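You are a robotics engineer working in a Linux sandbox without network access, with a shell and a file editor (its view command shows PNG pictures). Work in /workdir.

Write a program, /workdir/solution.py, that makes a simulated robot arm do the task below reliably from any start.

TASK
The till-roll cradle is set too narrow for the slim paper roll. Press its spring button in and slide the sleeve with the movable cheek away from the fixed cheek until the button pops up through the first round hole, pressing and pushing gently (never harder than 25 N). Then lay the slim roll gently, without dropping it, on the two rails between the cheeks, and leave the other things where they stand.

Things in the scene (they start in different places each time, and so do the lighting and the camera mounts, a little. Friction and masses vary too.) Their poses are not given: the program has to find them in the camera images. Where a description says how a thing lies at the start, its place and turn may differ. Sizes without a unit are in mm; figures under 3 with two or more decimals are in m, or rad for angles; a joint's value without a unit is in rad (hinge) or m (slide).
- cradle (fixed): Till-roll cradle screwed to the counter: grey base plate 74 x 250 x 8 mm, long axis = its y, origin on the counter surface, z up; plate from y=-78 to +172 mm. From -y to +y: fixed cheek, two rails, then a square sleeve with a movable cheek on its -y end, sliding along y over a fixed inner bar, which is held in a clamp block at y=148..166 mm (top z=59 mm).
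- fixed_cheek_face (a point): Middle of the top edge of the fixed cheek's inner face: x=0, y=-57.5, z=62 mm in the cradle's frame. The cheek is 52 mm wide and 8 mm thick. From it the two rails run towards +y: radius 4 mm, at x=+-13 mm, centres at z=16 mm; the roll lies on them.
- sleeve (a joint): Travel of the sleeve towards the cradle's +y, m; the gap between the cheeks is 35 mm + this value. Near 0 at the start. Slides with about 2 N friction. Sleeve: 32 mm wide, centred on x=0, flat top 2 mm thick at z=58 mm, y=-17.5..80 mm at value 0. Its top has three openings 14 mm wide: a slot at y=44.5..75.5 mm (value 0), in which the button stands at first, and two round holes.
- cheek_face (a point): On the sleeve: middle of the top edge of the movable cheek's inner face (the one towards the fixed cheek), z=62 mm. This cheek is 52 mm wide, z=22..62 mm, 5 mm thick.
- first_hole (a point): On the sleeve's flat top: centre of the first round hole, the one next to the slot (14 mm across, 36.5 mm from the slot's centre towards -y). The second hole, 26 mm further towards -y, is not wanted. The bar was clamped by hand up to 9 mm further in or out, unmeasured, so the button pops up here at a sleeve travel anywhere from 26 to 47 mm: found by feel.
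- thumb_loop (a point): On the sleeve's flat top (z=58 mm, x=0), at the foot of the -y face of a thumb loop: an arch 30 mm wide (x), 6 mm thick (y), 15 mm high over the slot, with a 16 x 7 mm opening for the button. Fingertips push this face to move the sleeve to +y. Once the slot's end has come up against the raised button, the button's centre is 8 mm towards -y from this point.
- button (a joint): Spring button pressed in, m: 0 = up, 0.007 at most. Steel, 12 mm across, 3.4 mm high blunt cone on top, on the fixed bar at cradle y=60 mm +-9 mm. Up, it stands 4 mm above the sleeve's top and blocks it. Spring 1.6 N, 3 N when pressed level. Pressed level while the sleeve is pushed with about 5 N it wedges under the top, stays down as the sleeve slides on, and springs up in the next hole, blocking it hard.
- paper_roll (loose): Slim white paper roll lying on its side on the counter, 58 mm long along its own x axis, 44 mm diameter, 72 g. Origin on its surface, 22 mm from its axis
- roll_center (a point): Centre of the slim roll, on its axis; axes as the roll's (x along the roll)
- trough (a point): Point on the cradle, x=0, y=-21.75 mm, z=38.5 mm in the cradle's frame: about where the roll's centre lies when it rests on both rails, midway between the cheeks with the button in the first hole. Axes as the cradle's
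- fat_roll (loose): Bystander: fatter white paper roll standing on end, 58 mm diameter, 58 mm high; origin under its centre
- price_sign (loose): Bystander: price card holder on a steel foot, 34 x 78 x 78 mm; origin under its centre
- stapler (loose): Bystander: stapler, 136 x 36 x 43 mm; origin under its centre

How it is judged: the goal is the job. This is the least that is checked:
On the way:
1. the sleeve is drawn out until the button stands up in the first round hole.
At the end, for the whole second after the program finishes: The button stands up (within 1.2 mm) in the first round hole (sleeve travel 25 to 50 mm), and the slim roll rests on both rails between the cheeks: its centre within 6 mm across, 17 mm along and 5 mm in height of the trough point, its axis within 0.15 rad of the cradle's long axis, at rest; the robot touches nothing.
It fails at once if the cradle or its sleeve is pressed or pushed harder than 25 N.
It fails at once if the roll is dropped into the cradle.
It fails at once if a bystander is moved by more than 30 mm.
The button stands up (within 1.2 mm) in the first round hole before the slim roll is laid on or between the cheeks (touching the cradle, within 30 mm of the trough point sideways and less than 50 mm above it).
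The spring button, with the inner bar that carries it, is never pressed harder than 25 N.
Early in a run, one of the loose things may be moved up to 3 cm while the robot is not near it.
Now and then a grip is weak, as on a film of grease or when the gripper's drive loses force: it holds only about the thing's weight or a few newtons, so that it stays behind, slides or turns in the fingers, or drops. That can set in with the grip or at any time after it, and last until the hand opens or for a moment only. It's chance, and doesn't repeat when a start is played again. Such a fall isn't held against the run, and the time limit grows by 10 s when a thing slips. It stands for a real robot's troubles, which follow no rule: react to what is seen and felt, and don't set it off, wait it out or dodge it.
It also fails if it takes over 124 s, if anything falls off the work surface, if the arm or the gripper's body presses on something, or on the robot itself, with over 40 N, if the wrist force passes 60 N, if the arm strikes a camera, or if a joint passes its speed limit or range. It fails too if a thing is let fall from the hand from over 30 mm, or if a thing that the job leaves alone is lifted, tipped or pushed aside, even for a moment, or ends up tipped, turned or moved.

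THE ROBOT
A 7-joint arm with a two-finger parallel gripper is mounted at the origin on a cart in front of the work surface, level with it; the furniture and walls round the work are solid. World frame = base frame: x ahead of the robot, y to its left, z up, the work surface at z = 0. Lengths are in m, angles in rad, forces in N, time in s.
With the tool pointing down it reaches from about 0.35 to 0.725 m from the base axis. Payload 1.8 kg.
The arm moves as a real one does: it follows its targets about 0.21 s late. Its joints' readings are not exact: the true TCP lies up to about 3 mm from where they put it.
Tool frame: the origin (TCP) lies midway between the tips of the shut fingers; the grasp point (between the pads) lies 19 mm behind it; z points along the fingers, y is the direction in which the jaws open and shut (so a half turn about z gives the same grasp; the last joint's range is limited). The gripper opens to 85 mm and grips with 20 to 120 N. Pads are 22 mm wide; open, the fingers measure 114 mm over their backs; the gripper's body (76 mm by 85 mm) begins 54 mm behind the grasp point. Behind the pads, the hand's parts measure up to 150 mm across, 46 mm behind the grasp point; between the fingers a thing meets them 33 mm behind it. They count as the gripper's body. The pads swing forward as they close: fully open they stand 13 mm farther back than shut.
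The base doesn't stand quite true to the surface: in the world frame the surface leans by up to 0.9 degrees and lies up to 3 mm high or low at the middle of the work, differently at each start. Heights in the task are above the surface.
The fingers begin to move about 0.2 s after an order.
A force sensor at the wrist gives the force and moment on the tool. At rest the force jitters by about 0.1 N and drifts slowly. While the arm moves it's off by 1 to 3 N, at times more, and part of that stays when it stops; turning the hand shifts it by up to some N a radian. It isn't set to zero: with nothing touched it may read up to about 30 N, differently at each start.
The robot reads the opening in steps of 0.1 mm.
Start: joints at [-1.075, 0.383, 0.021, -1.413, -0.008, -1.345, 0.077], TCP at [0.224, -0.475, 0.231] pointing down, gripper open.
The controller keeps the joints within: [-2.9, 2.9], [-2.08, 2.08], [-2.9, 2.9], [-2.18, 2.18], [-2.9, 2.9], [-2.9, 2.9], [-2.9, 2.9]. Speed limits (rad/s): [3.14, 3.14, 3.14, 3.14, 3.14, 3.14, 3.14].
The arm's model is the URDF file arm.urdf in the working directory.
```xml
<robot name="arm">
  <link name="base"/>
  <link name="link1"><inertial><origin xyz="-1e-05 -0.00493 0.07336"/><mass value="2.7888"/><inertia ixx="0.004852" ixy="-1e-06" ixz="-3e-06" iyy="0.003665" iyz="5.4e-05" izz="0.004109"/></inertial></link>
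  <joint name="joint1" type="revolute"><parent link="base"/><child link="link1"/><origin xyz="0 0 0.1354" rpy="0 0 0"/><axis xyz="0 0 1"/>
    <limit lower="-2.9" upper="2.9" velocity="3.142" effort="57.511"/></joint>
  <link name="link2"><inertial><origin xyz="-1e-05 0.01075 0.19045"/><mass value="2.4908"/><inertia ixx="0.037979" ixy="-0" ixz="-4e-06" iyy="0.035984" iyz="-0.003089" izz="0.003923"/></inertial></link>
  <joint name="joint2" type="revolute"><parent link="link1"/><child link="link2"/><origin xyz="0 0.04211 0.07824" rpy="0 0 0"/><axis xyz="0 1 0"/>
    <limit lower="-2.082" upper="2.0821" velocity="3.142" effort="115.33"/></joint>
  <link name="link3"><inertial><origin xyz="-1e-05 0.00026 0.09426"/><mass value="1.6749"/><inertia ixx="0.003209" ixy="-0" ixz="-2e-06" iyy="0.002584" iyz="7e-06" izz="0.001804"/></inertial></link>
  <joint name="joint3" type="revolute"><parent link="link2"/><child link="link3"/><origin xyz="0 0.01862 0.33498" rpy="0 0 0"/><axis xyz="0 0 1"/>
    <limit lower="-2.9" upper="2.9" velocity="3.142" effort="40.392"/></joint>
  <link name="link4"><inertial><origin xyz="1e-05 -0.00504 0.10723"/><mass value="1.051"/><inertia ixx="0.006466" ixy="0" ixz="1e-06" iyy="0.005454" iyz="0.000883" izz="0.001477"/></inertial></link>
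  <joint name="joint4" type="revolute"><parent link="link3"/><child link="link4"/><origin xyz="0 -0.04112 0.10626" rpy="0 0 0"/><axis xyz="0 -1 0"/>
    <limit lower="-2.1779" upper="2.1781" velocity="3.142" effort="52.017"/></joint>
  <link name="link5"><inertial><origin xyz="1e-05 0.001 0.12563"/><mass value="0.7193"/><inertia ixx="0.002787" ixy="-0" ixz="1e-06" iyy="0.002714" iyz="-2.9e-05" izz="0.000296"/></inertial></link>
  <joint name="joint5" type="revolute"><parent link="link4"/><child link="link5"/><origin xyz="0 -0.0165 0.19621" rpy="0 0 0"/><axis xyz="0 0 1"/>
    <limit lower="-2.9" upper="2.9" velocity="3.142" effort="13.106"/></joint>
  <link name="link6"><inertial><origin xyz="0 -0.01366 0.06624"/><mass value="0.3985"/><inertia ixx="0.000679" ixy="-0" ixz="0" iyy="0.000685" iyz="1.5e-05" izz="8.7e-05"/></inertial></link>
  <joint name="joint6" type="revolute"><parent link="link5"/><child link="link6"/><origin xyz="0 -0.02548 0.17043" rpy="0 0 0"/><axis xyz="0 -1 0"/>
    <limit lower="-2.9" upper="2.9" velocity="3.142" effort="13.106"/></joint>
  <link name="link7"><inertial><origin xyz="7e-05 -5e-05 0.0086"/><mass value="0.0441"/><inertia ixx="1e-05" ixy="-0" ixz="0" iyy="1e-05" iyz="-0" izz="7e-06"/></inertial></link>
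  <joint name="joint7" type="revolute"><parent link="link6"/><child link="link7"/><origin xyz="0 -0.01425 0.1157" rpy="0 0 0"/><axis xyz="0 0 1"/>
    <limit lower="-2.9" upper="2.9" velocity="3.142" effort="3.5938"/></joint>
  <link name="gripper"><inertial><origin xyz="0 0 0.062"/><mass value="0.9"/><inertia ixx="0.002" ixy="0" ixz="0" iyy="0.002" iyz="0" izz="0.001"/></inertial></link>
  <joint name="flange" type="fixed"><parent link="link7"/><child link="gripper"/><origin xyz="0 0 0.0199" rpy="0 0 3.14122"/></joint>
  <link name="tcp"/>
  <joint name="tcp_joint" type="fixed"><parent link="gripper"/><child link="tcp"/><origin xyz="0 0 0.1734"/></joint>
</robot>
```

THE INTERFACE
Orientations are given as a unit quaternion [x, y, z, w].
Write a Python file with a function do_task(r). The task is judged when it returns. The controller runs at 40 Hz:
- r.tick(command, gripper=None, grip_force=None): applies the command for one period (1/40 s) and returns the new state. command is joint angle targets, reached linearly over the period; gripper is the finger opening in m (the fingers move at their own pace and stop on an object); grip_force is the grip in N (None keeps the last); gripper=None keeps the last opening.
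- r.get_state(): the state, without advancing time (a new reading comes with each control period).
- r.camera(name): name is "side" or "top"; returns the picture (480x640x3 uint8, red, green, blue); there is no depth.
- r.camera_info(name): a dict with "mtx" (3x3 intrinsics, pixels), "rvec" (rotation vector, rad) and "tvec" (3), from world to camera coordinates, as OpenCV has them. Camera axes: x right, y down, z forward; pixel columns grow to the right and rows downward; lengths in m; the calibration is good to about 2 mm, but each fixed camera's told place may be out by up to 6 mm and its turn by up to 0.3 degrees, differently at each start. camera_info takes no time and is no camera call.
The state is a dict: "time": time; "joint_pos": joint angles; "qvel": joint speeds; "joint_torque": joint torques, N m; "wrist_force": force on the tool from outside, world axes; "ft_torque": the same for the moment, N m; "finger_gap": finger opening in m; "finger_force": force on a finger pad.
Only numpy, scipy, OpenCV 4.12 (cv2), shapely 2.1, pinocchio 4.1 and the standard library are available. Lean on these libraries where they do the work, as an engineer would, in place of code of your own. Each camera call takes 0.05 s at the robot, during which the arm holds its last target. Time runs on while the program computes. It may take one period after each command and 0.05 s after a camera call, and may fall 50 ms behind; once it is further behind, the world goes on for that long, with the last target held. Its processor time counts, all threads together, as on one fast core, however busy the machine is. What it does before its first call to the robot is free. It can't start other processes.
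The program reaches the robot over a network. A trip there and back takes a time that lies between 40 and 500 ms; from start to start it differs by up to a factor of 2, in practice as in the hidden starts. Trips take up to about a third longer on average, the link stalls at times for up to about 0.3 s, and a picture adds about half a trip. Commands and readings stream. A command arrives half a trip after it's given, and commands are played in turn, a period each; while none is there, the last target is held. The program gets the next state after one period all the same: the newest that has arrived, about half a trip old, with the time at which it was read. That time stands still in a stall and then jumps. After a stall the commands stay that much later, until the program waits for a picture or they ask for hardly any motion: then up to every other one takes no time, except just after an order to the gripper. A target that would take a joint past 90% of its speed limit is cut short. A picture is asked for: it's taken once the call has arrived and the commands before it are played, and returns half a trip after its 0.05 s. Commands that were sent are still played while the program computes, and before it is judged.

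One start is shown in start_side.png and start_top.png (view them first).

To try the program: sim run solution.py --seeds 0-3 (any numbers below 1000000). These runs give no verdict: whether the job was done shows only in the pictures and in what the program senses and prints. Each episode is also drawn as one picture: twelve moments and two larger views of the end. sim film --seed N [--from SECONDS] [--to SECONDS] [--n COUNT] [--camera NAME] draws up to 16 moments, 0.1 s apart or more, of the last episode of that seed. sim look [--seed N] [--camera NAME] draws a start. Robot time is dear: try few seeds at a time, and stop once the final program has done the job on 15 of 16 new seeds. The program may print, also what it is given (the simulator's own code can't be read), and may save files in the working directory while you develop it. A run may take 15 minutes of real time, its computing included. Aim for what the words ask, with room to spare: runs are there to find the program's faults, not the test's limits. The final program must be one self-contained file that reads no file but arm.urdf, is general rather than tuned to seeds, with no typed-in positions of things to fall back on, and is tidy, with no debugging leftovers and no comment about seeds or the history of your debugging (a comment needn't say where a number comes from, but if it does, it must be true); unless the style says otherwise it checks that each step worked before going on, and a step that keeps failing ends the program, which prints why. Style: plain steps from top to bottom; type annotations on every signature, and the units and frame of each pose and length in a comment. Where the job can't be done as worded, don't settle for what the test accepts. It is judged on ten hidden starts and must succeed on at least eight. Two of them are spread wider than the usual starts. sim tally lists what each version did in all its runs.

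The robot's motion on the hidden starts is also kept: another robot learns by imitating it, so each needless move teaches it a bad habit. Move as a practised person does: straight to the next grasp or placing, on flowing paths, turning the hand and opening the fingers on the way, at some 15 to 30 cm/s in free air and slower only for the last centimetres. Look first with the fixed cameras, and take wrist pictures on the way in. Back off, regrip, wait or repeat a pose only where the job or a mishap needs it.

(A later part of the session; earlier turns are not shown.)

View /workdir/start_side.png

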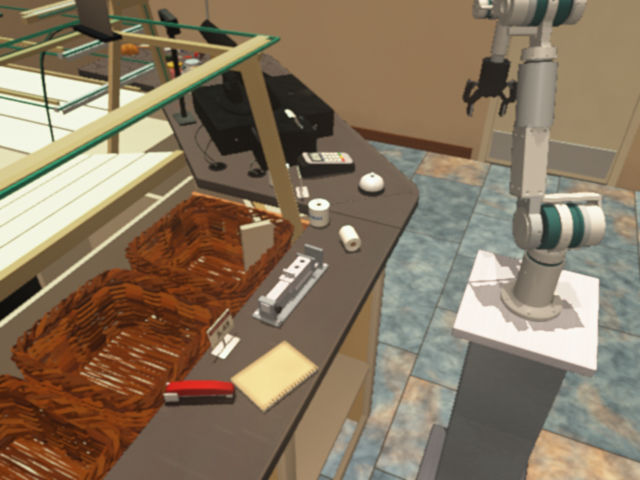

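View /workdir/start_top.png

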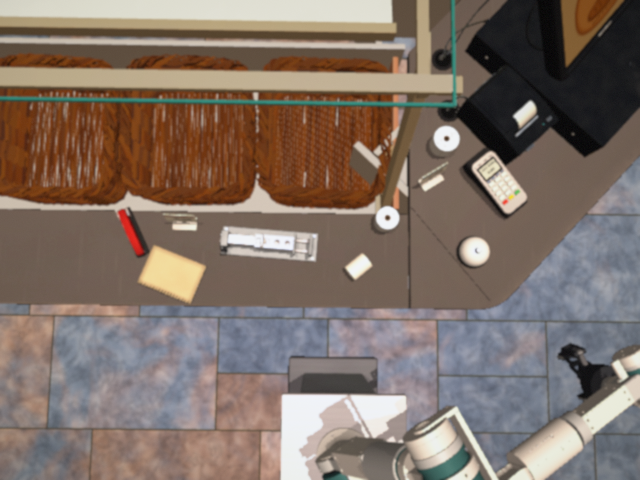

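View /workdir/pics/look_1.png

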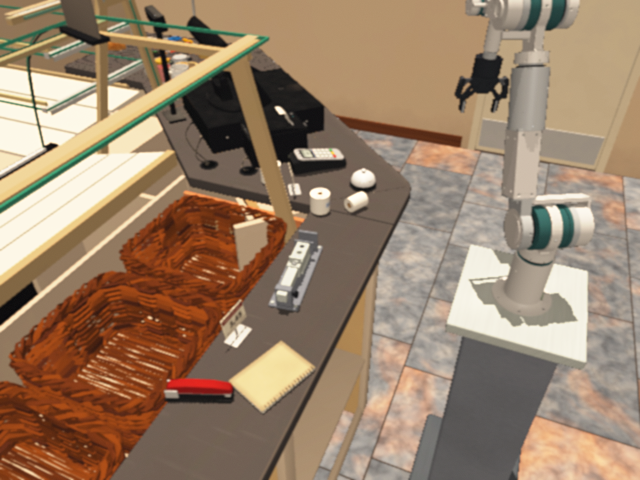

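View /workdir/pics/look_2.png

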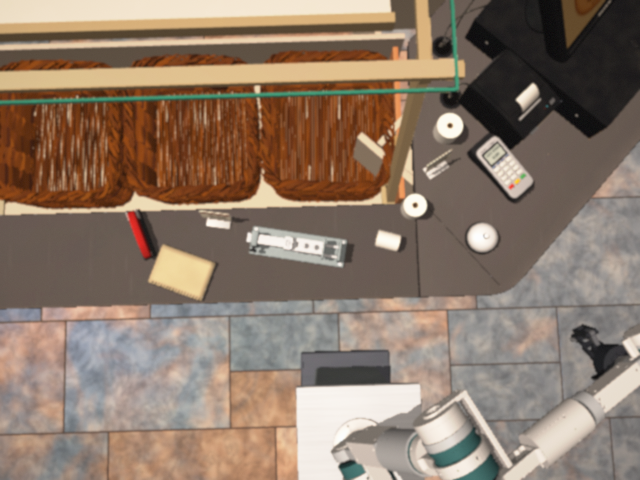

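```bash
cd /workdir; mkdir -p data dev; cat > dev/cap.py <<'E'
import numpy as np, pickle, time, os
def do_task(r):
    s=r.get_state()
    d={'s':s}
    for n in ('top','side'):
        t=r.get_state()['time']
        d[n]=r.camera(n); d[n+'_info']=r.camera_info(n)
        print(n, r.get_state()['time']-t)
    d['top2']=r.camera('top')
    k=0
    while os.path.exists(f'/workdir/data/cap{k}.pkl'): k+=1
    pickle.dump(d,open(f'/workdir/data/cap{k}.pkl','wb'))
    print(k, s, d['top_info'], d['side_info'])
E
sim run dev/cap.py --seeds 0-1; ls data pics
```

```text
seed 0: ran (2.82 s)
  peaks (forces smoothed over 0.04 s; joint_speed as a share of its limit): {'wrist_N': 0.13, 'joint_speed': 0.01}
  printed:
    top 0.3417
    side 0.5333
    0 {'time': 0.0, 'joint_pos': array([-1.07192978e+00,  3.83312759e-01,  2.61215540e-02, -1.41367792e+00,
           -1.31445450e-03, -1.34463105e+00,  7.52856279e-02]), 'qvel': array([-0.00044542, -0.00145782, -0.00103347,  0.00198339,  0.0180642 ,
            0.00342881,  0.0004453 ]), 'joint_torque': array([-3.61865663e-01, -2.20933159e+01, -7.96529288e-01,  1.07338099e+01,
           -3.94983924e-01, -6.58573261e-02,  6.11847201e-03]), 'wrist_force': array([ 2.32018452,  4.15484543, -6.93993843]), 'ft_torque': array([ 0.12768522, -0.01193733,  0.03404336]), 'finger_force': 0.0, 'finger_gap': 0.085432} {'mtx': array([[563.20773238,   0.        , 319.24829785],
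           [  0.        , 563.20773238, 242.20323642],
           [  0.        ,   0.        ,   1.        ]]), 'rvec': array([ 2.16180792, -2.15688189,  0.11646809]), 'tvec': array([0.10065135, 0.53862952, 1.40246347])} {'mtx': array([[525.55995154,   0.        , 315.90563505],
           [  0.        , 525.55995154, 243.37415988],
           [  0.        ,   0.        ,   1.        ]]), 'rvec': array([ 0.53510638, -2.6016269 ,  1.27742304]), 'tvec': array([0.50090207, 0.13358113, 1.25712552])}
seed 1: ran (3.76 s)
  peaks (forces smoothed over 0.04 s; joint_speed as a share of its limit): {'wrist_N': 0.12, 'joint_speed': 0.01}
  printed:
    top 0.55
    side 0.7916999999999998
    1 {'time': 0.0, 'joint_pos': array([-1.07724478,  0.38332574,  0.02556018, -1.4137018 ,  0.00350935,
           -1.34618572,  0.07594511]), 'qvel': array([ 0.00027094, -0.00020423,  0.00442937,  0.00284694,  0.01668082,
            0.00175222,  0.00085963]), 'joint_torque': array([ 2.63536591e-01, -2.21270883e+01, -6.77971133e-01,  1.07261357e+01,
           -3.57550598e-01, -6.51587079e-02,  6.04184766e-03]), 'wrist_force': array([ 0.53458595, -4.17807482, -1.79541562]), 'ft_torque': array([ 0.01083255, -0.00450713, -0.00033724]), 'finger_force': 0.0, 'finger_gap': 0.085432} {'mtx': array([[563.20773238,   0.        , 319.24829785],
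           [  0.        , 563.20773238, 242.20323642],
           [  0.        ,   0.        ,   1.        ]]), 'rvec': array([ 2.16316028, -2.20459105,  0.09307384]), 'tvec': array([0.09454997, 0.50365734, 1.41486679])} {'mtx': array([[525.55995154,   0.        , 315.90563505],
           [  0.        , 525.55995154, 243.37415988],
           [  0.        ,   0.        ,   1.        ]]), 'rvec': array([ 0.53071914, -2.63431485,  1.27837902]), 'tvec': array([0.49723552, 0.13167707, 1.28326094])}
2 run
data:
cap0.pkl
cap1.pkl

pics:
look_1.png
look_2.png
```

```bash
cd /workdir; sim run dev/cap.py --seeds 2-13 | grep -E "seed|top |side " ; cat > dev/v.py <<'E'
import pickle, cv2, numpy as np, sys
def proj(info,P):
    return cv2.projectPoints(np.array(P,float).reshape(-1,3),info['rvec'],info['tvec'],info['mtx'],None)[0].reshape(-1,2)
if __name__=='__main__':
    T=[]
    for k in range(14):
        d=pickle.load(open(f'data/cap{k}.pkl','rb'))
        T.append(cv2.resize(d['top'][150:320,130:470,::-1],None,fx=1.5,fy=1.5,interpolation=cv2.INTER_CUBIC))
        for n in ('top','side'):
            R=cv2.Rodrigues(d[n+'_info']['rvec'])[0]; print(n,np.round(-R.T@d[n+'_info']['tvec'],3),end=' ')
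        print()
    T.append(T[0]*0)
    cv2.imwrite('pics/m.png',np.vstack([np.hstack(T[i:i+3]) for i in range(0,15,3)]))
    d=pickle.load(open(f'data/cap0.pkl','rb'))
    a=cv2.resize(d['top'][190:300,200:410,::-1],None,fx=6,fy=6,interpolation=cv2.INTER_CUBIC)
    b=cv2.resize(d['side'][190:340,200:410,::-1],None,fx=6,fy=6,interpolation=cv2.INTER_CUBIC)
    cv2.imwrite('pics/z.png',np.vstack([a,b]))
E
python dev/v.py
```

View /workdir/pics/m.png

View /workdir/pics/z.png

```text
seed 2: ran (3.15 s)
    top 0.4083
    side 0.6166999999999999
seed 3: ran (2.93 s)
    top 0.3917
    side 0.5166
seed 4: ran (4.18 s)
    top 0.5833
    side 1.0667
seed 5: ran (3.83 s)
    top 0.5917
    side 0.8416
seed 6: ran (3.1 s)
    top 0.375
    side 0.575
seed 7: ran (4.07 s)
    top 0.75
    side 0.8999999999999999
seed 8: ran (3.33 s)
    top 0.475
    side 0.6667
seed 9: ran (2.97 s)
    top 0.425
    side 0.55
seed 10: ran (2.83 s)
    top 0.325
    side 0.5332999999999999
seed 11: ran (2.97 s)
    top 0.4333
    side 0.48339999999999994
seed 12: ran (3.52 s)
    top 0.45
    side 0.8417000000000001
seed 13: ran (3.98 s)
    top 0.625
    side 0.8416999999999999
top [0.375 0.092 1.455] side [0.08  1.035 0.879] 
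top [0.392 0.095 1.45 ] side [0.108 1.048 0.896] 
top [0.357 0.071 1.476] side [0.1   1.033 0.895] 
top [0.354 0.079 1.467] side [0.066 1.036 0.878] 
top [0.389 0.096 1.449] side [0.094 1.051 0.896] 
top [0.351 0.073 1.474] side [0.108 1.025 0.889] 
top [0.374 0.069 1.48 ] side [0.092 1.035 0.902] 
top [0.363 0.095 1.473] side [0.107 1.027 0.873] 
top [0.365 0.085 1.445] side [0.075 1.012 0.872] 
top [0.357 0.1   1.467] side [0.113 1.051 0.886] 
top [0.378 0.08  1.482] side [0.103 1.057 0.879] 
top [0.343 0.098 1.442] side [0.08  1.043 0.863] 
top [0.341 0.095 1.477] side [0.094 1.037 0.878] 
top [0.387 0.072 1.456] side [0.114 1.021 0.88 ]
```

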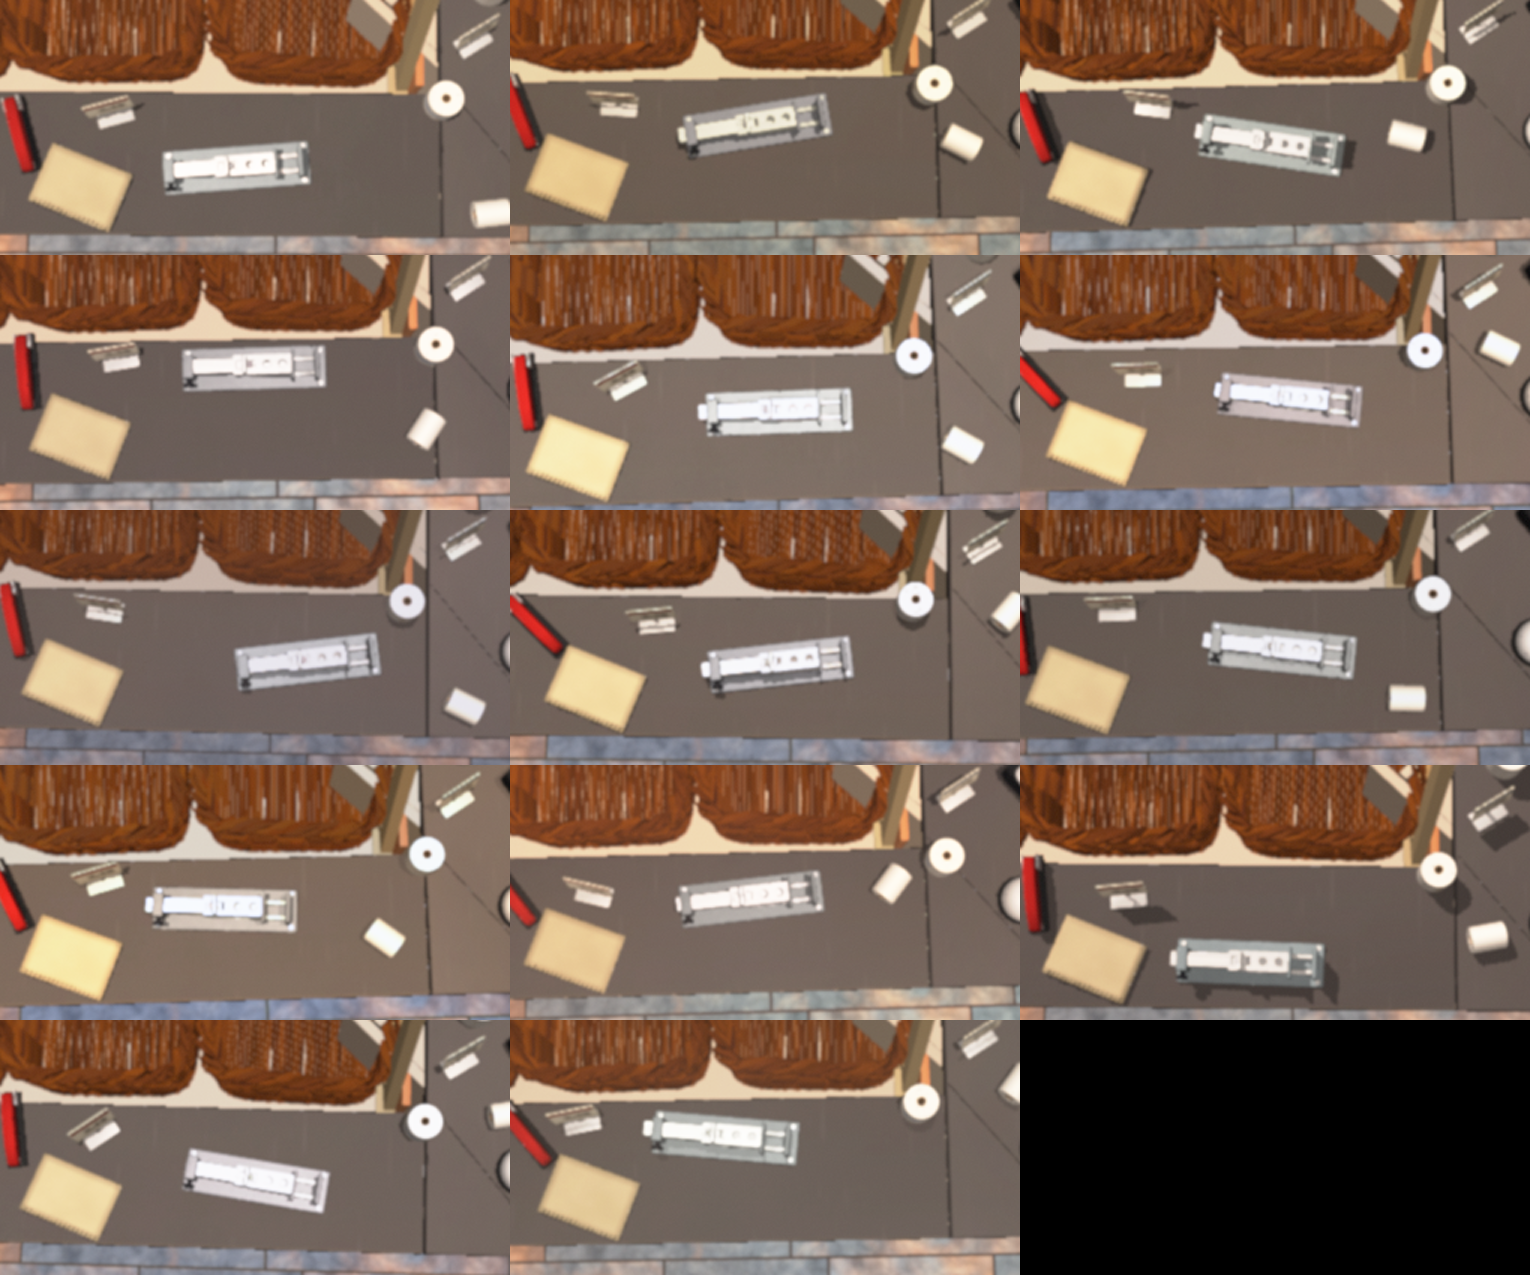

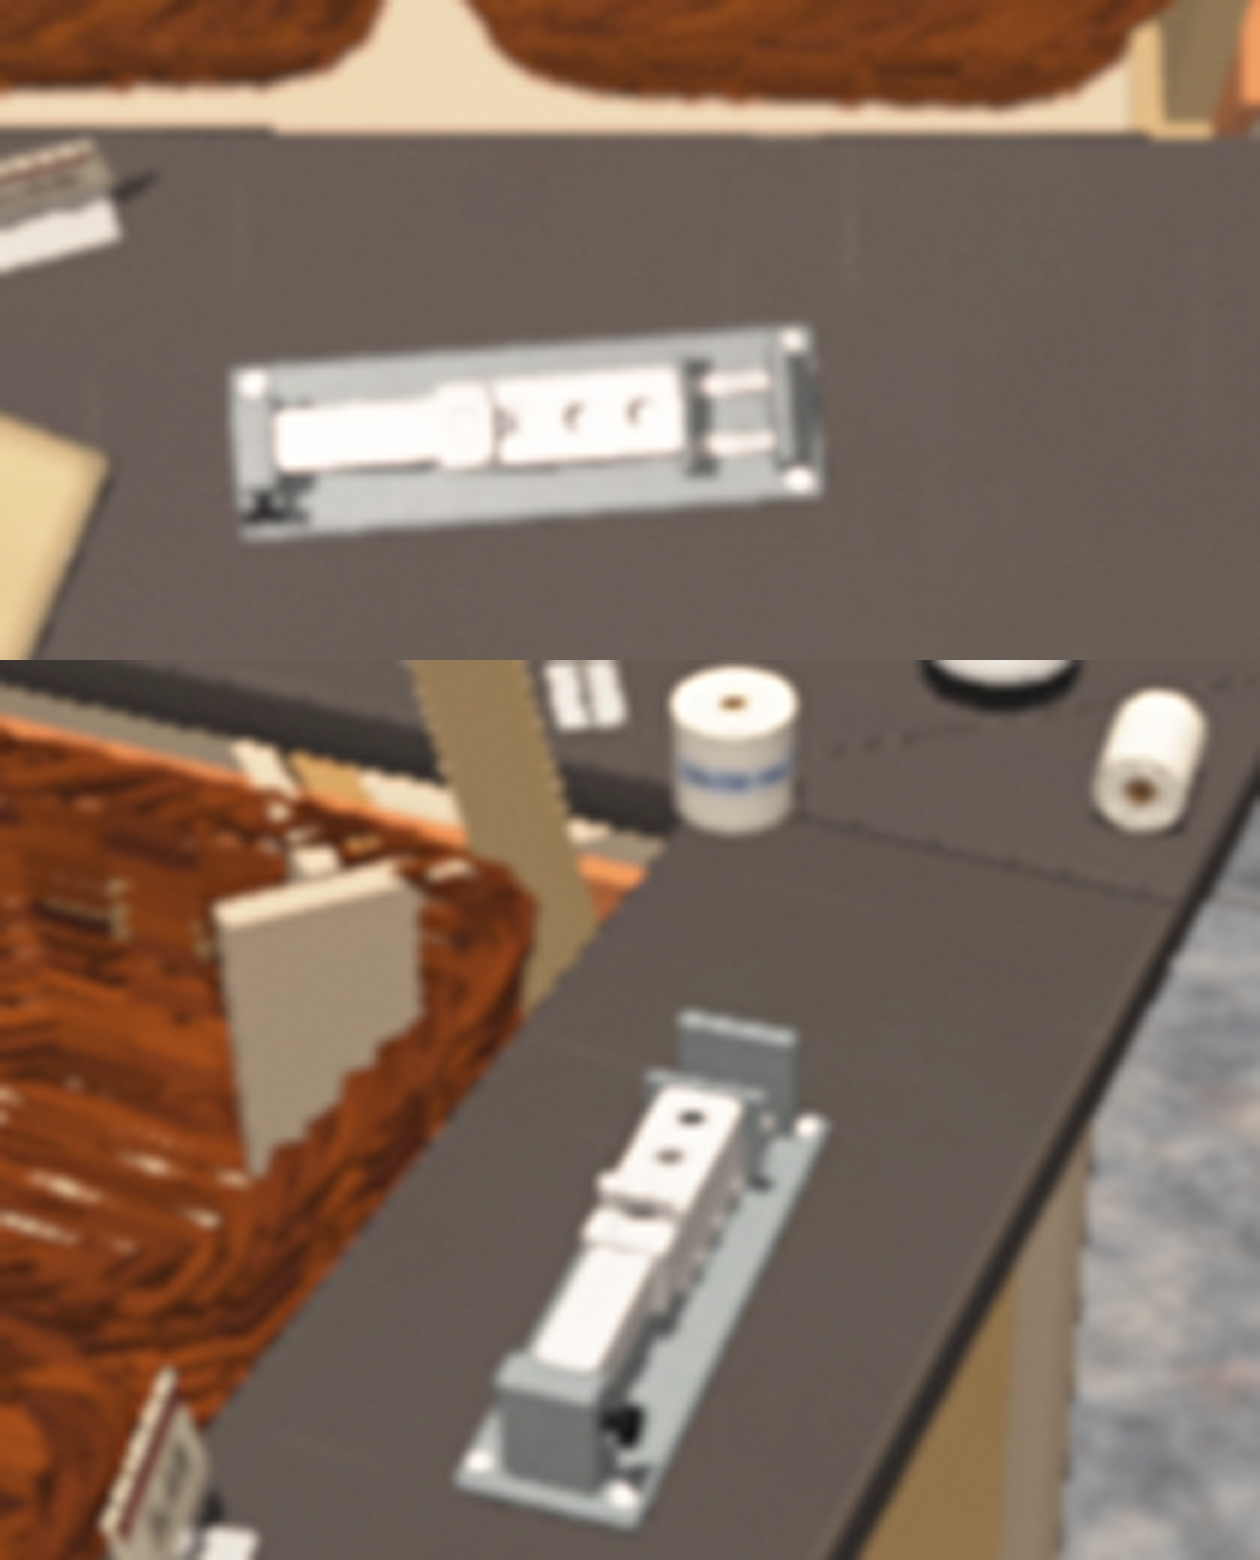

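```bash
cd /workdir; cat > dev/v2.py <<'E'
import pickle, cv2, numpy as np
d=pickle.load(open('data/cap0.pkl','rb'))
cv2.imwrite('pics/z.png',np.hstack([cv2.resize(d['top'][20:340,300:620,::-1],None,fx=3,fy=3,interpolation=cv2.INTER_CUBIC),cv2.resize(d['side'][0:320,150:470,::-1],None,fx=3,fy=3,interpolation=cv2.INTER_CUBIC)]))
E
python dev/v2.py
```

View /workdir/pics/z.png

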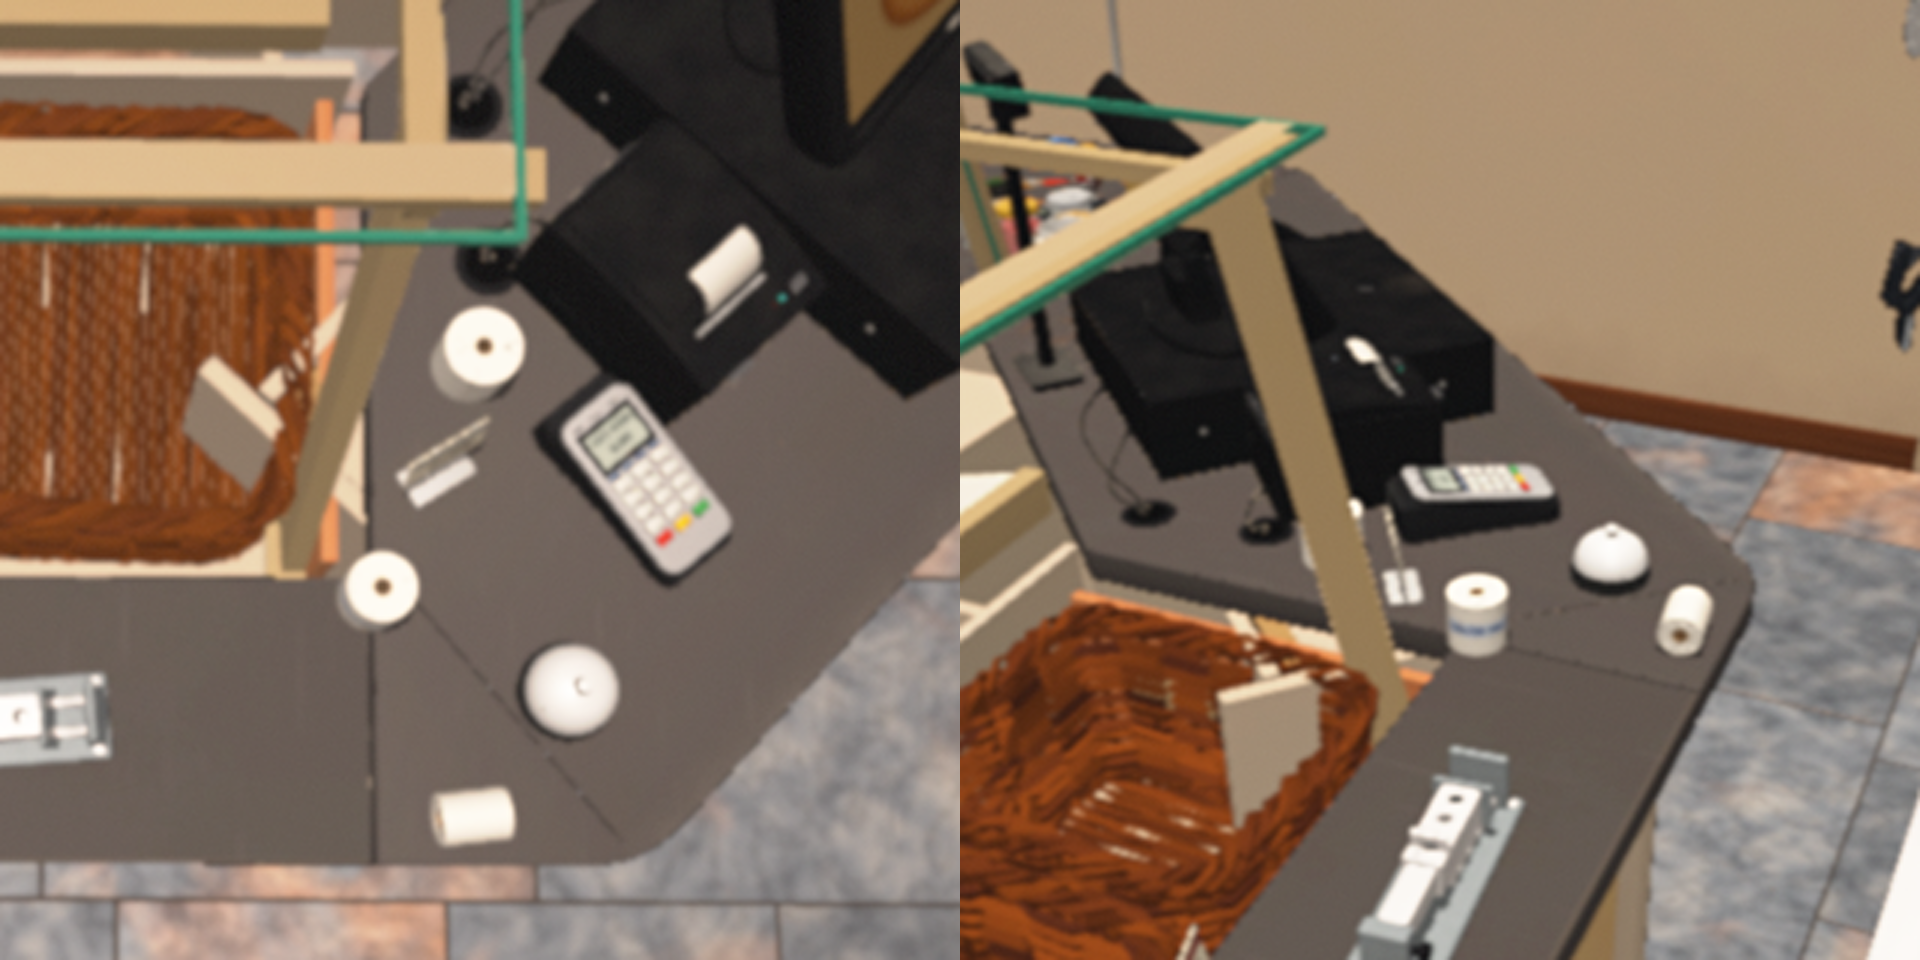

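```bash
cd /workdir; cat > dev/v3.py <<'E'
import pickle, cv2, numpy as np
d=pickle.load(open('data/cap0.pkl','rb'))
def P(i): return i['mtx']@np.c_[cv2.Rodrigues(i['rvec'])[0],i['tvec']]
def tri(a,b):
    a=np.array([300+a[0]/3,20+a[1]/3]); b=np.array([150+(b[0]-960)/3,b[1]/3])
    X=cv2.triangulatePoints(P(d['top_info']),P(d['side_info']),a,b); return np.round((X[:3]/X[3]).ravel(),3)
for n,a,b in [('glass',(522,238),(1324,130)),('posttop',(410,215),(1262,195)),('postbot',(295,565),(1400,700)),('fat',(383,586),(1476,591)),('bell',(581,685),(1612,533)),('roll',(474,816),(1685,618)),('term',(672,570),(1555,495)),('sign',(440,485),(1402,587)),('card',(212,358),(1220,695))]:
    print(n,tri(a,b))
E
python dev/v3.py
```

```text
glass [ 0.748 -0.183  0.467]
posttop [ 0.779 -0.124  0.426]
postbot [ 0.65  -0.111 -0.065]
fat [ 0.605 -0.174  0.04 ]
bell [ 0.521 -0.34   0.034]
roll [ 0.412 -0.253  0.008]
term [ 0.621 -0.429  0.013]
sign [ 0.71  -0.235 -0.017]
card [ 0.832 -0.04  -0.06 ]
```

```bash
cd /workdir; cat > dev/vis.py <<'E'
import pickle, cv2, numpy as np, time
from scipy.optimize import least_squares
from scipy.spatial.transform import Rotation
class View:
    def __init__(s,img,info):
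        s.img=img.astype(np.float32); s.K=info['mtx']; s.R=cv2.Rodrigues(info['rvec'])[0]; s.t=np.array(info['tvec'],float).ravel(); s.eye=-s.R.T@s.t
    def project(s,P):
        c=(np.asarray(P)@s.R.T+s.t)@s.K.T; return c[...,:2]/c[...,2:]
    def onplane(s,uv,z):
        uv=np.asarray(uv,float); ray=np.concatenate([uv,np.ones_like(uv[...,:1])],-1)@np.linalg.inv(s.K).T@s.R
        return s.eye+ray*((z-s.eye[2])/ray[...,2:])
def rz(a): return Rotation.from_rotvec([0,0,a]).as_matrix()
def rectify(v,c,yaw,z,xr,yr,res=0.25):
    X,Y=np.meshgrid(np.arange(xr[0],xr[1],res),np.arange(yr[0],yr[1],res),indexing='ij')
    P=np.stack([X,Y,X*0+z],-1)*1e-3@rz(yaw).T+c
    uv=v.project(P).astype(np.float32)
    return cv2.remap(v.img,uv[...,0],uv[...,1],cv2.INTER_CUBIC)
def coarse(v):
    g=v.img.min(2)
    out=[]
    a=v.project([[0.40,0.1,0],[0.6,0.1,0]])
    bg=np.median(g[int(a[1,1]):int(a[0,1]),200:400])
    m=(g>bg*1.3).astype(np.uint8)
    m=cv2.morphologyEx(m,cv2.MORPH_CLOSE,np.ones((3,3)))
    for c in cv2.findContours(m,cv2.RETR_LIST,cv2.CHAIN_APPROX_NONE)[0]:
        P=v.onplane(c[:,0,:],0.008)[:,:2]
        (x,y),(w,h),a=cv2.minAreaRect(P.astype(np.float32))
        if w>h: w,h,a=h,w,a+90
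        a=(a+90)%180-90
        if 0.05<w<0.1 and 0.22<h<0.29: out.append((x,y,np.radians(a),w,h))
    return out
if __name__=='__main__':
    T=[]
    for k in range(14):
        d=pickle.load(open(f'data/cap{k}.pkl','rb'))
        v=View(d['top'],d['top_info']); o=coarse(v); print(k,np.round(o,3))
E
python dev/vis.py
```

```text
0 [[0.204 0.036 0.004 0.096 0.227]
 [0.491 0.185 0.076 0.077 0.253]]
1 [[-0.006 -0.46   0.738  0.059  0.222]
 [ 0.236  0.049  0.222  0.059  0.232]
 [ 0.53   0.154  0.145  0.075  0.263]]
2 [[ 0.201  0.034 -0.001  0.092  0.236]
 [ 0.518  0.154 -0.182  0.076  0.264]]
3 [[ 0.197  0.016 -0.012  0.1    0.251]
 [ 0.566  0.141  0.018  0.076  0.252]]
4 [[0.515 0.114 0.006 0.076 0.264]]
5 [[ 0.521  0.117 -0.121  0.075  0.26 ]]
6 [[0.498 0.039 0.137 0.076 0.252]]
7 [[ 0.201  0.038 -0.005  0.088  0.242]
 [ 0.505  0.138  0.121  0.075  0.266]]
8 [[ 0.516  0.11  -0.12   0.076  0.265]]
9 [[ 0.012 -0.045 -0.098  0.077  0.22 ]
 [ 0.194  0.036 -0.03   0.092  0.237]
 [ 0.528  0.19  -0.053  0.075  0.265]]
10 [[ 0.009 -0.042 -0.13   0.075  0.224]
 [ 0.198  0.041  0.005  0.096  0.23 ]
 [ 0.534  0.148  0.089  0.075  0.258]]
11 [[ 0.19   0.033 -0.003  0.089  0.231]
 [ 0.445  0.19  -0.064  0.073  0.262]]
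12 [[ 0.198  0.04  -0.007  0.094  0.243]
 [ 0.49   0.133 -0.143  0.077  0.253]]
13 [[ 0.01  -0.055  0.137  0.085  0.255]
 [ 0.206  0.03  -0.001  0.099  0.235]
 [ 0.556  0.226 -0.106  0.075  0.271]]
```

```bash
cd /workdir; cat > dev/fit.py <<'E'
import sys; sys.path.insert(0,'dev')
from vis import *
FACES=[(4,5,7,6),(0,2,3,1),(0,1,5,4),(2,6,7,3),(0,4,6,2),(1,3,7,5)]
def box(name,x,y,z):
    V=np.array([[a,b,c] for a in x for b in y for c in z],float)*1e-3
    out=[]
    for f,n in zip(FACES,[(1,0,0),(-1,0,0),(0,-1,0),(0,1,0),(0,0,-1),(0,0,1)]):
        out.append((name+str(n),V[list(f)],np.array(n,float)))
    return out
def disc(name,c,r):
    a=np.linspace(0,2*np.pi,12,endpoint=False)
    return [(name,(np.array(c)+r*np.c_[np.cos(a),np.sin(a),0*a])*1e-3,np.array([0,0,1.]))]
def cradle(s=0,b=0,D={}):
    g=D.get
    F=box('plate',(-37,37),(-78,172),(0,8))
    for x in (-g('sx',30),g('sx',30)):
        for y in (g('sy0',-70),g('sy1',164)): F+=disc('screw',(x,y,10),g('sr',4.5))
    F+=box('fix',(-26,26),(-65.5,-57.5),(8,62))
    for x in (13,-13): F+=box('rail',(x-3.3,x+3.3),(-57.5,g('ry',30)),(13,19))
    F+=box('mov',(-26,26),(-22.5+s,-17.5+s),(22,62))
    F+=box('sl',(-16,16),(-17.5+s,80+s),(g('sz',26),58))
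    for y in (23.5,-2.5): F+=disc('hole',(0,y+s,58),7)
    F+=box('slot',(-7,7),(46+s,74+s),(58,58))
    F+=box('loop',(-15,15),(58.5+s,64.5+s),(58,73))
    F+=box('bar',(-g('bw',13.5),g('bw',13.5)),(80+s,148),(g('bz',29),55.5))
    F+=box('clamp',(-g('cw',20),g('cw',20)),(148,166),(8,59))
    F+=box('bar',(-g('bw',13.5),g('bw',13.5)),(166,g('be',172)+b),(g('bz',29),55.5))
    F+=box('knob',(g('kx0',-33),g('kx1',-24)),(157-g('kr',7),157+g('kr',7)),(g('kz',42)-g('kr',7),g('kz',42)+g('kr',7)))
    return F
SS=4
def render(v,F,R,p,roi,names,blur):
    u0,v0,u1,v1=roi; w,h=u1-u0,v1-v0
    L=np.zeros((h*SS,w*SS),np.uint8); eye=R.T@(v.eye-p)
    for n,V,N in F:
        if (eye-V[0])@N>0 and n in names:
            uv=(v.project(V@R.T+p)-[u0,v0]+.5)*SS-.5
            cv2.fillConvexPoly(L,np.round(uv*16).astype(np.int32),names[n],cv2.LINE_8,4)
    A=[cv2.GaussianBlur(cv2.resize((L==i).astype(np.float32),(w,h),interpolation=cv2.INTER_AREA),(0,0),blur) for i in range(len(names)+1)]
    return np.stack(A,-1)
class Fit:
    def __init__(s,v,F,R,p,blur=0.9):
        s.v=v; s.blur=blur
        uv=v.project(np.vstack([f[1] for f in F])@R.T+p)
        s.roi=(*(uv.min(0)-8).astype(int),*(uv.max(0)+9).astype(int))
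        eye=R.T@(v.eye-p); s.names={}
        for n,V,N in F:
            if (eye-V[0])@N>0: s.names.setdefault(n,len(s.names)+1)
        A=render(v,F,R,p,s.roi,s.names,blur)
        s.mask=cv2.dilate((A[...,0]<.5).astype(np.uint8),np.ones((7,7)))>0
        s.I=v.img[s.roi[1]:s.roi[3],s.roi[0]:s.roi[2]]
    def res(s,F,R,p,full=False):
        A=render(s.v,F,R,p,s.roi,s.names,s.blur); a=A[s.mask]; I=s.I[s.mask]
        c=np.linalg.solve(a.T@a+0.05*np.eye(a.shape[1]),a.T@I+0.05*I.mean(0))
        if full: return A@c
        return (a@c-I).mean(1)
def gn(f,x,h,it=8,sc=12):
    x=np.array(x,float); h=np.array(h,float)
    for _ in range(it):
        r=f(x); J=np.stack([(f(x+d)-f(x-d))/2 for d in np.diag(h)],1); w=1/(1+(r/sc)**2)
        dx=-np.linalg.solve(J.T@(J*w[:,None])+1e-3*np.eye(len(x)),J.T@(w*r)); x+=1.3*dx*h
        if abs(dx).max()<.05: break
    return x,np.sqrt(np.mean(f(x)**2))
if __name__=='__main__':
    T=[];out=[]
    for k in range(14):
        d=pickle.load(open(f'data/cap{k}.pkl','rb'))
        v=View(d['top'],d['top_info']); o=[c for c in coarse(v) if c[0]>.35][0]
        x=np.r_[np.array(o[:2])-rz(o[2])[:2,1]*(o[4]/2-.078),o[2],0,0]
        for _ in range(2):
            ft=Fit(v,cradle(),rz(x[2]),np.r_[x[:2],0])
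            x,e=gn(lambda x:ft.res(cradle(x[3],x[4]),rz(x[2]),np.r_[x[:2],0]),x,[1e-3,1e-3,.01,1,2])
        v2=View(d['side'],d['side_info']); y=np.r_[x[:3]]
        F=cradle(x[3],x[4])
        for bl in (2,.9,.9):
            fs=Fit(v2,F,rz(y[2]),np.r_[y[:2],0],bl)
            y,e2=gn(lambda y:fs.res(F,rz(y[2]),np.r_[y[:2],0]),y,[1e-3,1.5e-3,.01])
        print(k,np.round(x,4),round(e,1),np.round((y-x[:3])*1e3,1),round(e2,1))
        out.append((x,y))
        if k in(0,2,4,11):
            for f,z in((ft,x),(fs,y)):
                im=np.zeros((100,250,3)); m=np.hstack([f.I,f.res(F,rz(z[2]),np.r_[z[:2],0],True)])[:100,:250]; im[:m.shape[0],:m.shape[1]]=m; T.append(im)
    pickle.dump(out,open('data/fits.pkl','wb'))
    cv2.imwrite('pics/z.png',cv2.resize(np.vstack([np.hstack(T[i:i+2]) for i in range(0,8,2)])[...,::-1].clip(0,255),None,fx=4,fy=4,interpolation=cv2.INTER_CUBIC))
E
time python dev/fit.py
```

View /workdir/pics/z.png

```text
0 [ 0.494   0.1378  0.0771 -4.9353 -7.1696] 16.7 [-8.3  4.2  4.4] 18.7
1 [ 0.5368  0.1027  0.1456 -1.8827  3.4222] 12.9 [ 3.3 -8.3  1.6] 16.2
2 [ 0.5083  0.1045 -0.181  -5.8018  0.5516] 19.7 [-1.5  8.5 -1.9] 18.1
3 [ 0.566   0.0951  0.0168 -1.1805 -6.2046] 11.1 [1.9 0.9 3.8] 16.1
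4 [ 5.1410e-01  6.0400e-02  3.0000e-03 -2.1280e-01  8.5302e+00] 10.1 [ 6.4  2.3 12.1] 15.5
5 [ 0.5146  0.0673 -0.1211 -4.0575 -0.5793] 11.4 [1.2 1.7 2.8] 18.7
6 [ 0.5036 -0.0077  0.1377  0.283  -6.3607] 11.6 [ 1.4  2.  -3.6] 15.0
7 [ 0.5107  0.0833  0.1198 -0.3165  7.9895] 18.6 [-1.6 11.7 20.7] 27.2
8 [ 0.5088  0.0575 -0.1199 -1.7993  5.3187] 8.9 [-0.9  1.8 -4.7] 19.7
9 [ 0.5242  0.1359 -0.0529 -2.2676  4.9508] 12.7 [ 0.9 -8.4  7.4] 15.1
10 [ 0.5384  0.0987  0.0887 -2.4007 -0.8428] 9.9 [0.3 7.2 8.9] 10.5
11 [ 0.4396  0.1396 -0.0277 -4.188  -0.1539] 19.1 [15.2  1.5  2.3] 15.4
12 [ 0.4829  0.087  -0.1448 -0.3449 -6.9964] 9.1 [ 1.8 -1.6 12.1] 16.2
13 [ 0.5497  0.1699 -0.1072 -0.7152  8.2295] 10.7 [-7.6 -2.2  5.3] 17.0
[ WARN:0@11.761] global loadsave.cpp:1063 imwrite_ Unsupported depth image for selected encoder is fallbacked to CV_8U.

real	0m12.025s
user	0m12.384s
sys	0m0.257s
```

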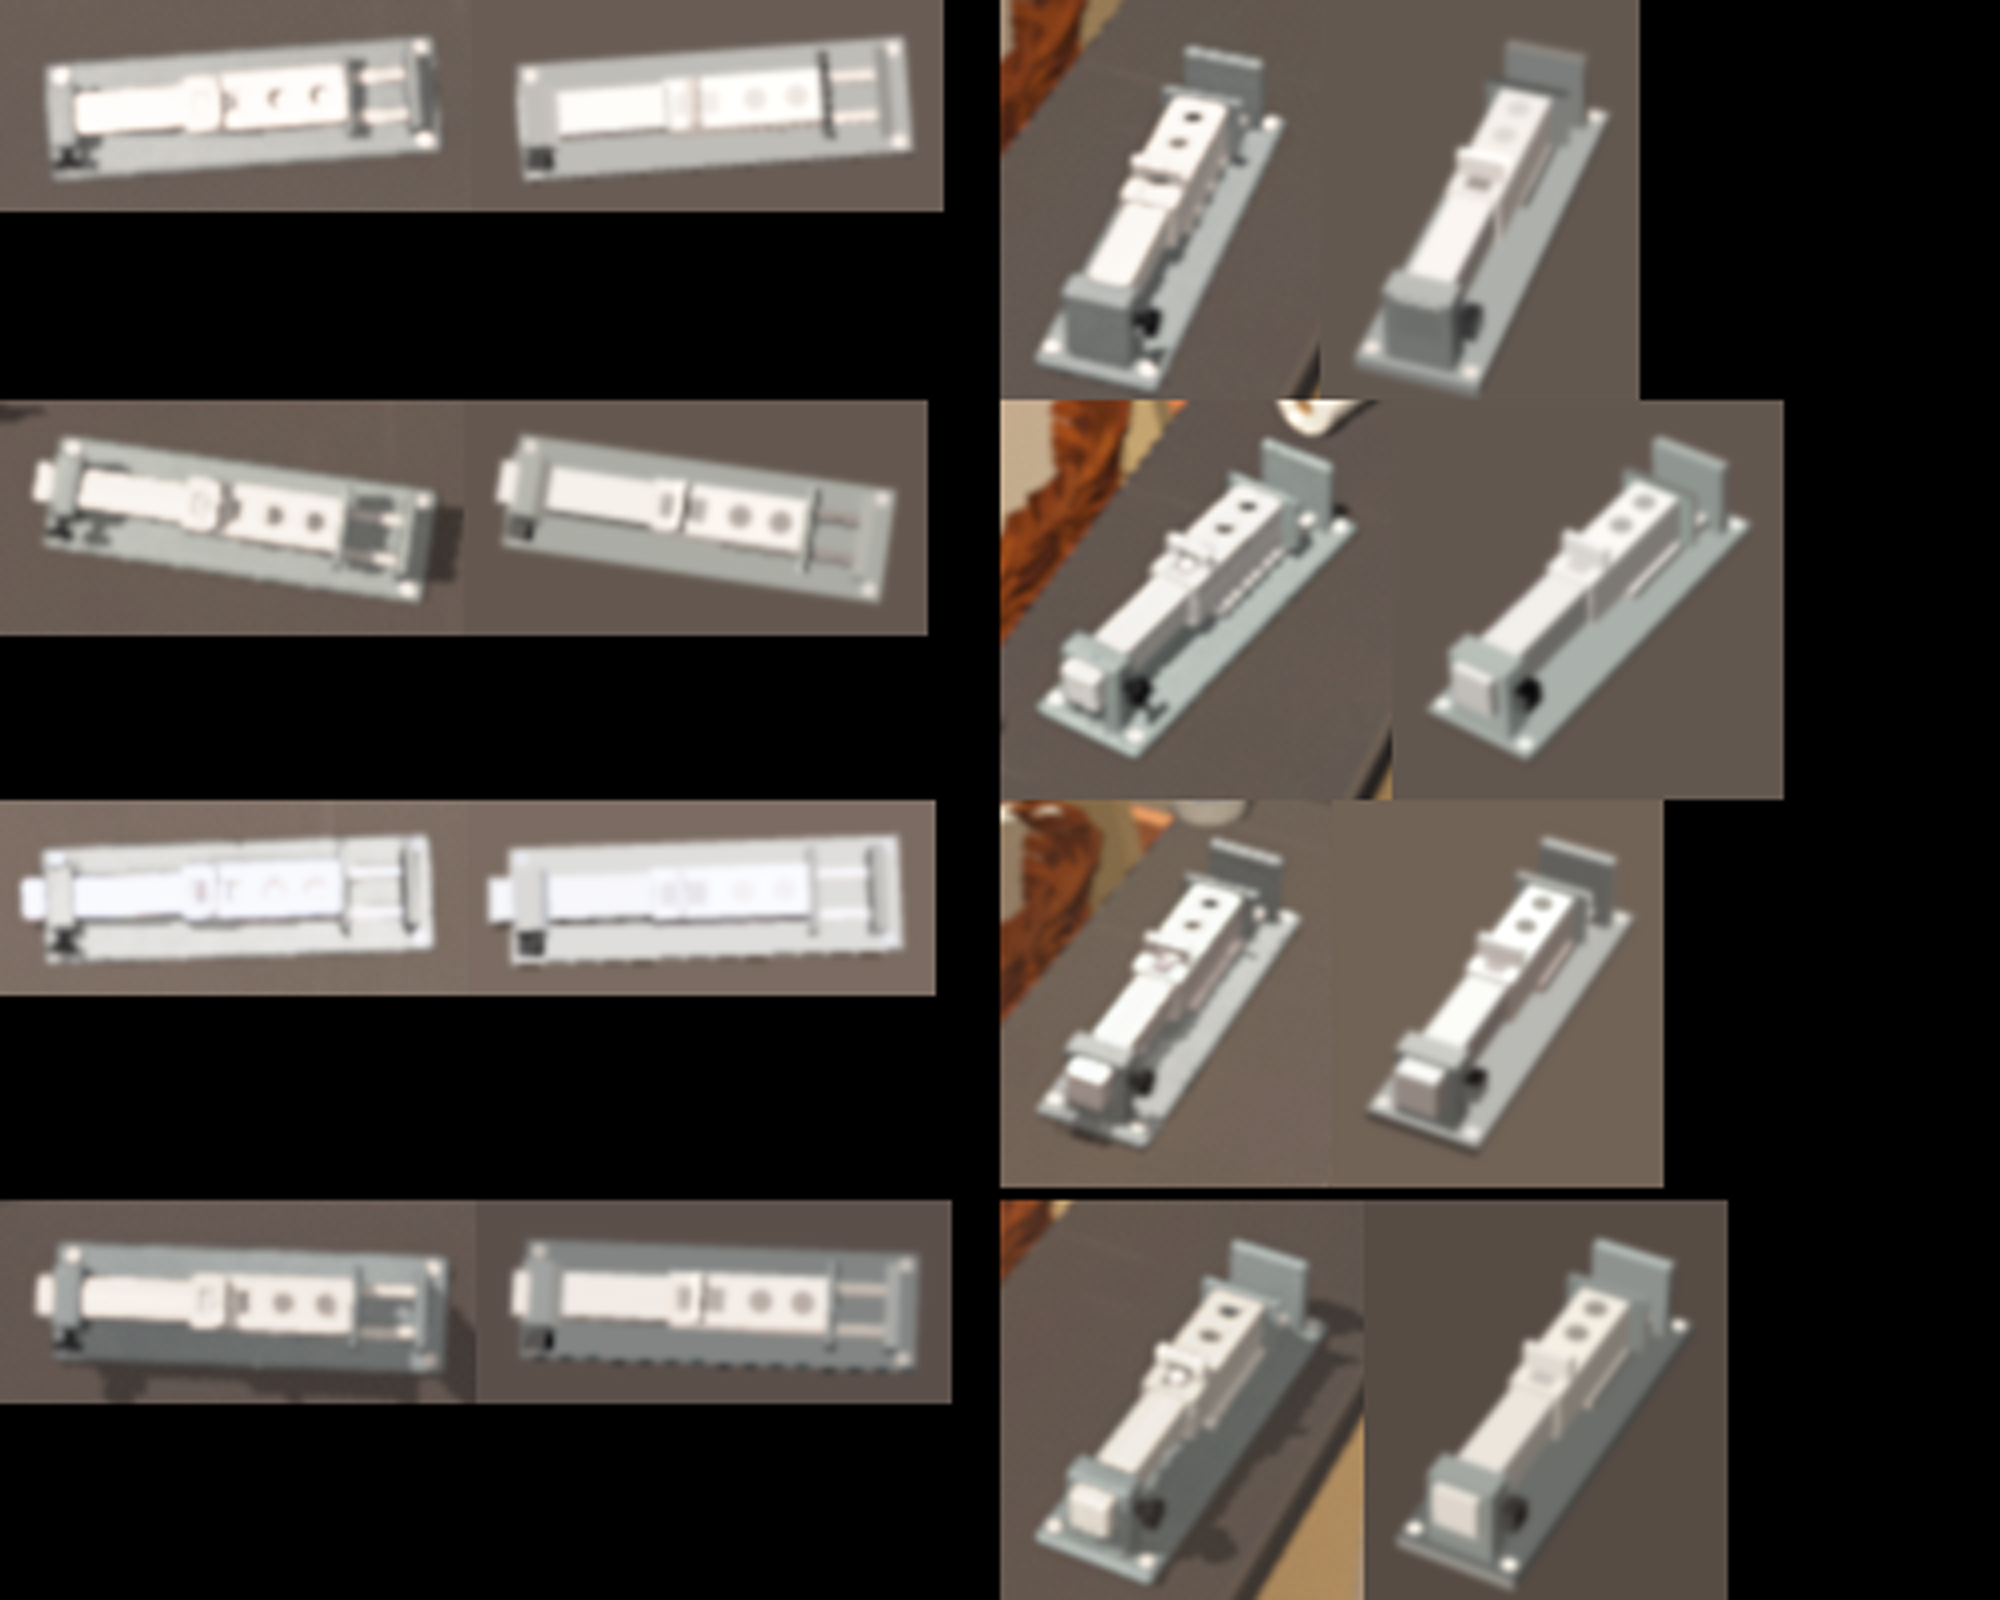

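```bash
cd /workdir; cat > dev/exp1.py <<'E'
import numpy as np, pickle, pinocchio as pin, cv2
from scipy.spatial.transform import Rotation
SEED=0
M=pin.buildModelFromUrdf('/workdir/arm.urdf'); D=M.createData(); TCP=M.getFrameId('tcp')
def fk(q):
    pin.framesForwardKinematics(M,D,q); T=D.oMf[TCP]; return T.translation.copy(),T.rotation.copy()
def rz(a): return Rotation.from_rotvec([0,0,a]).as_matrix()
def down(yaw): return rz(yaw)@np.diag([-1.,1,-1])
def ik(q,p,R):
    q=q.copy()
    for _ in range(20):
        a,B=fk(q); e=np.r_[p-a,pin.log3(R@B.T)]
        if np.abs(e).max()<1e-6: break
        J=pin.computeFrameJacobian(M,D,q,TCP,pin.LOCAL_WORLD_ALIGNED); k=[0,1,3,4,5,6]
        q[k]+=np.linalg.solve(J[:,k],e)
    return q
def do_task(r):
    x,y=pickle.load(open('/workdir/data/fits.pkl','rb'))[SEED]
    c=np.r_[(x[:2]+y[:2])/2,0]; yaw=x[2]; Rc=rz(yaw)
    s=r.get_state(); S={'q':s['joint_pos'].copy()}; S['p'],R0=fk(S['q']); S['yaw']=np.arctan2(-R0[0,1],R0[1,1]); print(S,R0)
    log=[]; pics={}
    def tick(tag,g=None):
        S['q']=ik(S['q'],S['p'],down(S['yaw'])); s=r.tick(S['q'],g,60 if g is not None else None)
        log.append(dict(s,tag=tag,cmd=Rc.T@(S['p']-c),pos=Rc.T@(fk(s['joint_pos'])[0]-c),F=Rc.T@s['wrist_force'],qc=S['q'])); return Rc.T@s['wrist_force']
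    def move(p,yw,T,g=None):
        p0,y0=S['p'],S['yaw']; n=int(T*40)
        for i in range(1,n+1):
            u=i/n; u=u**3*(10-15*u+6*u*u); S['p']=p0+u*(p-p0); S['yaw']=y0+u*(yw-y0); tick('move',g)
    def wait(T,tag='wait'): return np.mean([tick(tag) for _ in range(int(T*40))][-8:],0)
    def pic(n):
        pics[n]={k:(r.camera(k),r.camera_info(k)) for k in('side','top')}; pics[n]['q']=r.get_state()['joint_pos']
    def creep(v,stop,T,tag):
        for _ in range(int(T*40)):
            S['p']=S['p']+Rc@np.array(v)/40
            if stop(tick(tag)): break
    try:
        yw=yaw+np.pi*np.round((S['yaw']+1.3-yaw)/np.pi)
        move(c+Rc@[0,.025,.16],yw,3.5,0.0); move(c+Rc@[0,.025,.075],yw,1.0)
        F0=wait(1.2); pic('hover')
        creep([0,0,-.003],lambda F:F[2]-F0[2]>4,10,'down'); wait(1.2); pic('touch')
        i=[k for k,l in enumerate(log) if l['tag']=='down' and l['F'][2]-F0[2]>2][0]; z0=log[i]['pos'][2]; print('z0',z0)
        move(c+Rc@[0,.025,z0+.006],yw,.6); F0=wait(1)
        creep([0,.004,0],lambda F:F[1]-F0[1]<-5,16,'push'); wait(1.2); pic('stop')
        creep([0,0,-.002],lambda F:F[2]-F0[2]>7,4,'press'); wait(1.2); pic('press')
        creep([0,.003,0],lambda F:np.linalg.norm(F-F0)>16,14,'slide'); wait(1.); pic('end')
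        move(S['p']+Rc@[0,-.004,.003],yw,.6); move(S['p']+[0,0,.06],yw,1); wait(1); pic('up')
    finally:
        pickle.dump((log,pics,c,yaw),open(f'/workdir/data/exp1_{SEED}.pkl','wb'))
E
sim run dev/exp1.py --seeds 0; python -c "import matplotlib; print(matplotlib.__version__)"
```

```text
seed 0: ran (36.37 s, 0.05 s of it while the program computed)
  peaks (forces smoothed over 0.04 s; joint_speed as a share of its limit): {'wrist_N': 17.83, 'joint_speed': 0.34}
  printed:
    {'q': array([-1.07192978e+00,  3.83312759e-01,  2.61215540e-02, -1.41367792e+00,
           -1.31445450e-03, -1.34463105e+00,  7.52856279e-02]), 'p': array([ 0.229437  , -0.47233773,  0.23079032]), 'yaw': np.float64(2.019268561554274)} [[ 4.33593440e-01 -9.01078250e-01  7.39703601e-03]
     [-9.01108447e-01 -4.33573801e-01  4.16244478e-03]
     [-5.43527445e-04 -8.47034038e-03 -9.99963978e-01]]
    z0 0.06035533520152732
seed 0 drawn, picture: /workdir/pics/film_15_0.png
1 run
Traceback (most recent call last):
  File "<string>", line 1, in <module>
    import matplotlib; print(matplotlib.__version__)
    ^^^^^^^^^^^^^^^^^
ModuleNotFoundError: No module named 'matplotlib'
```

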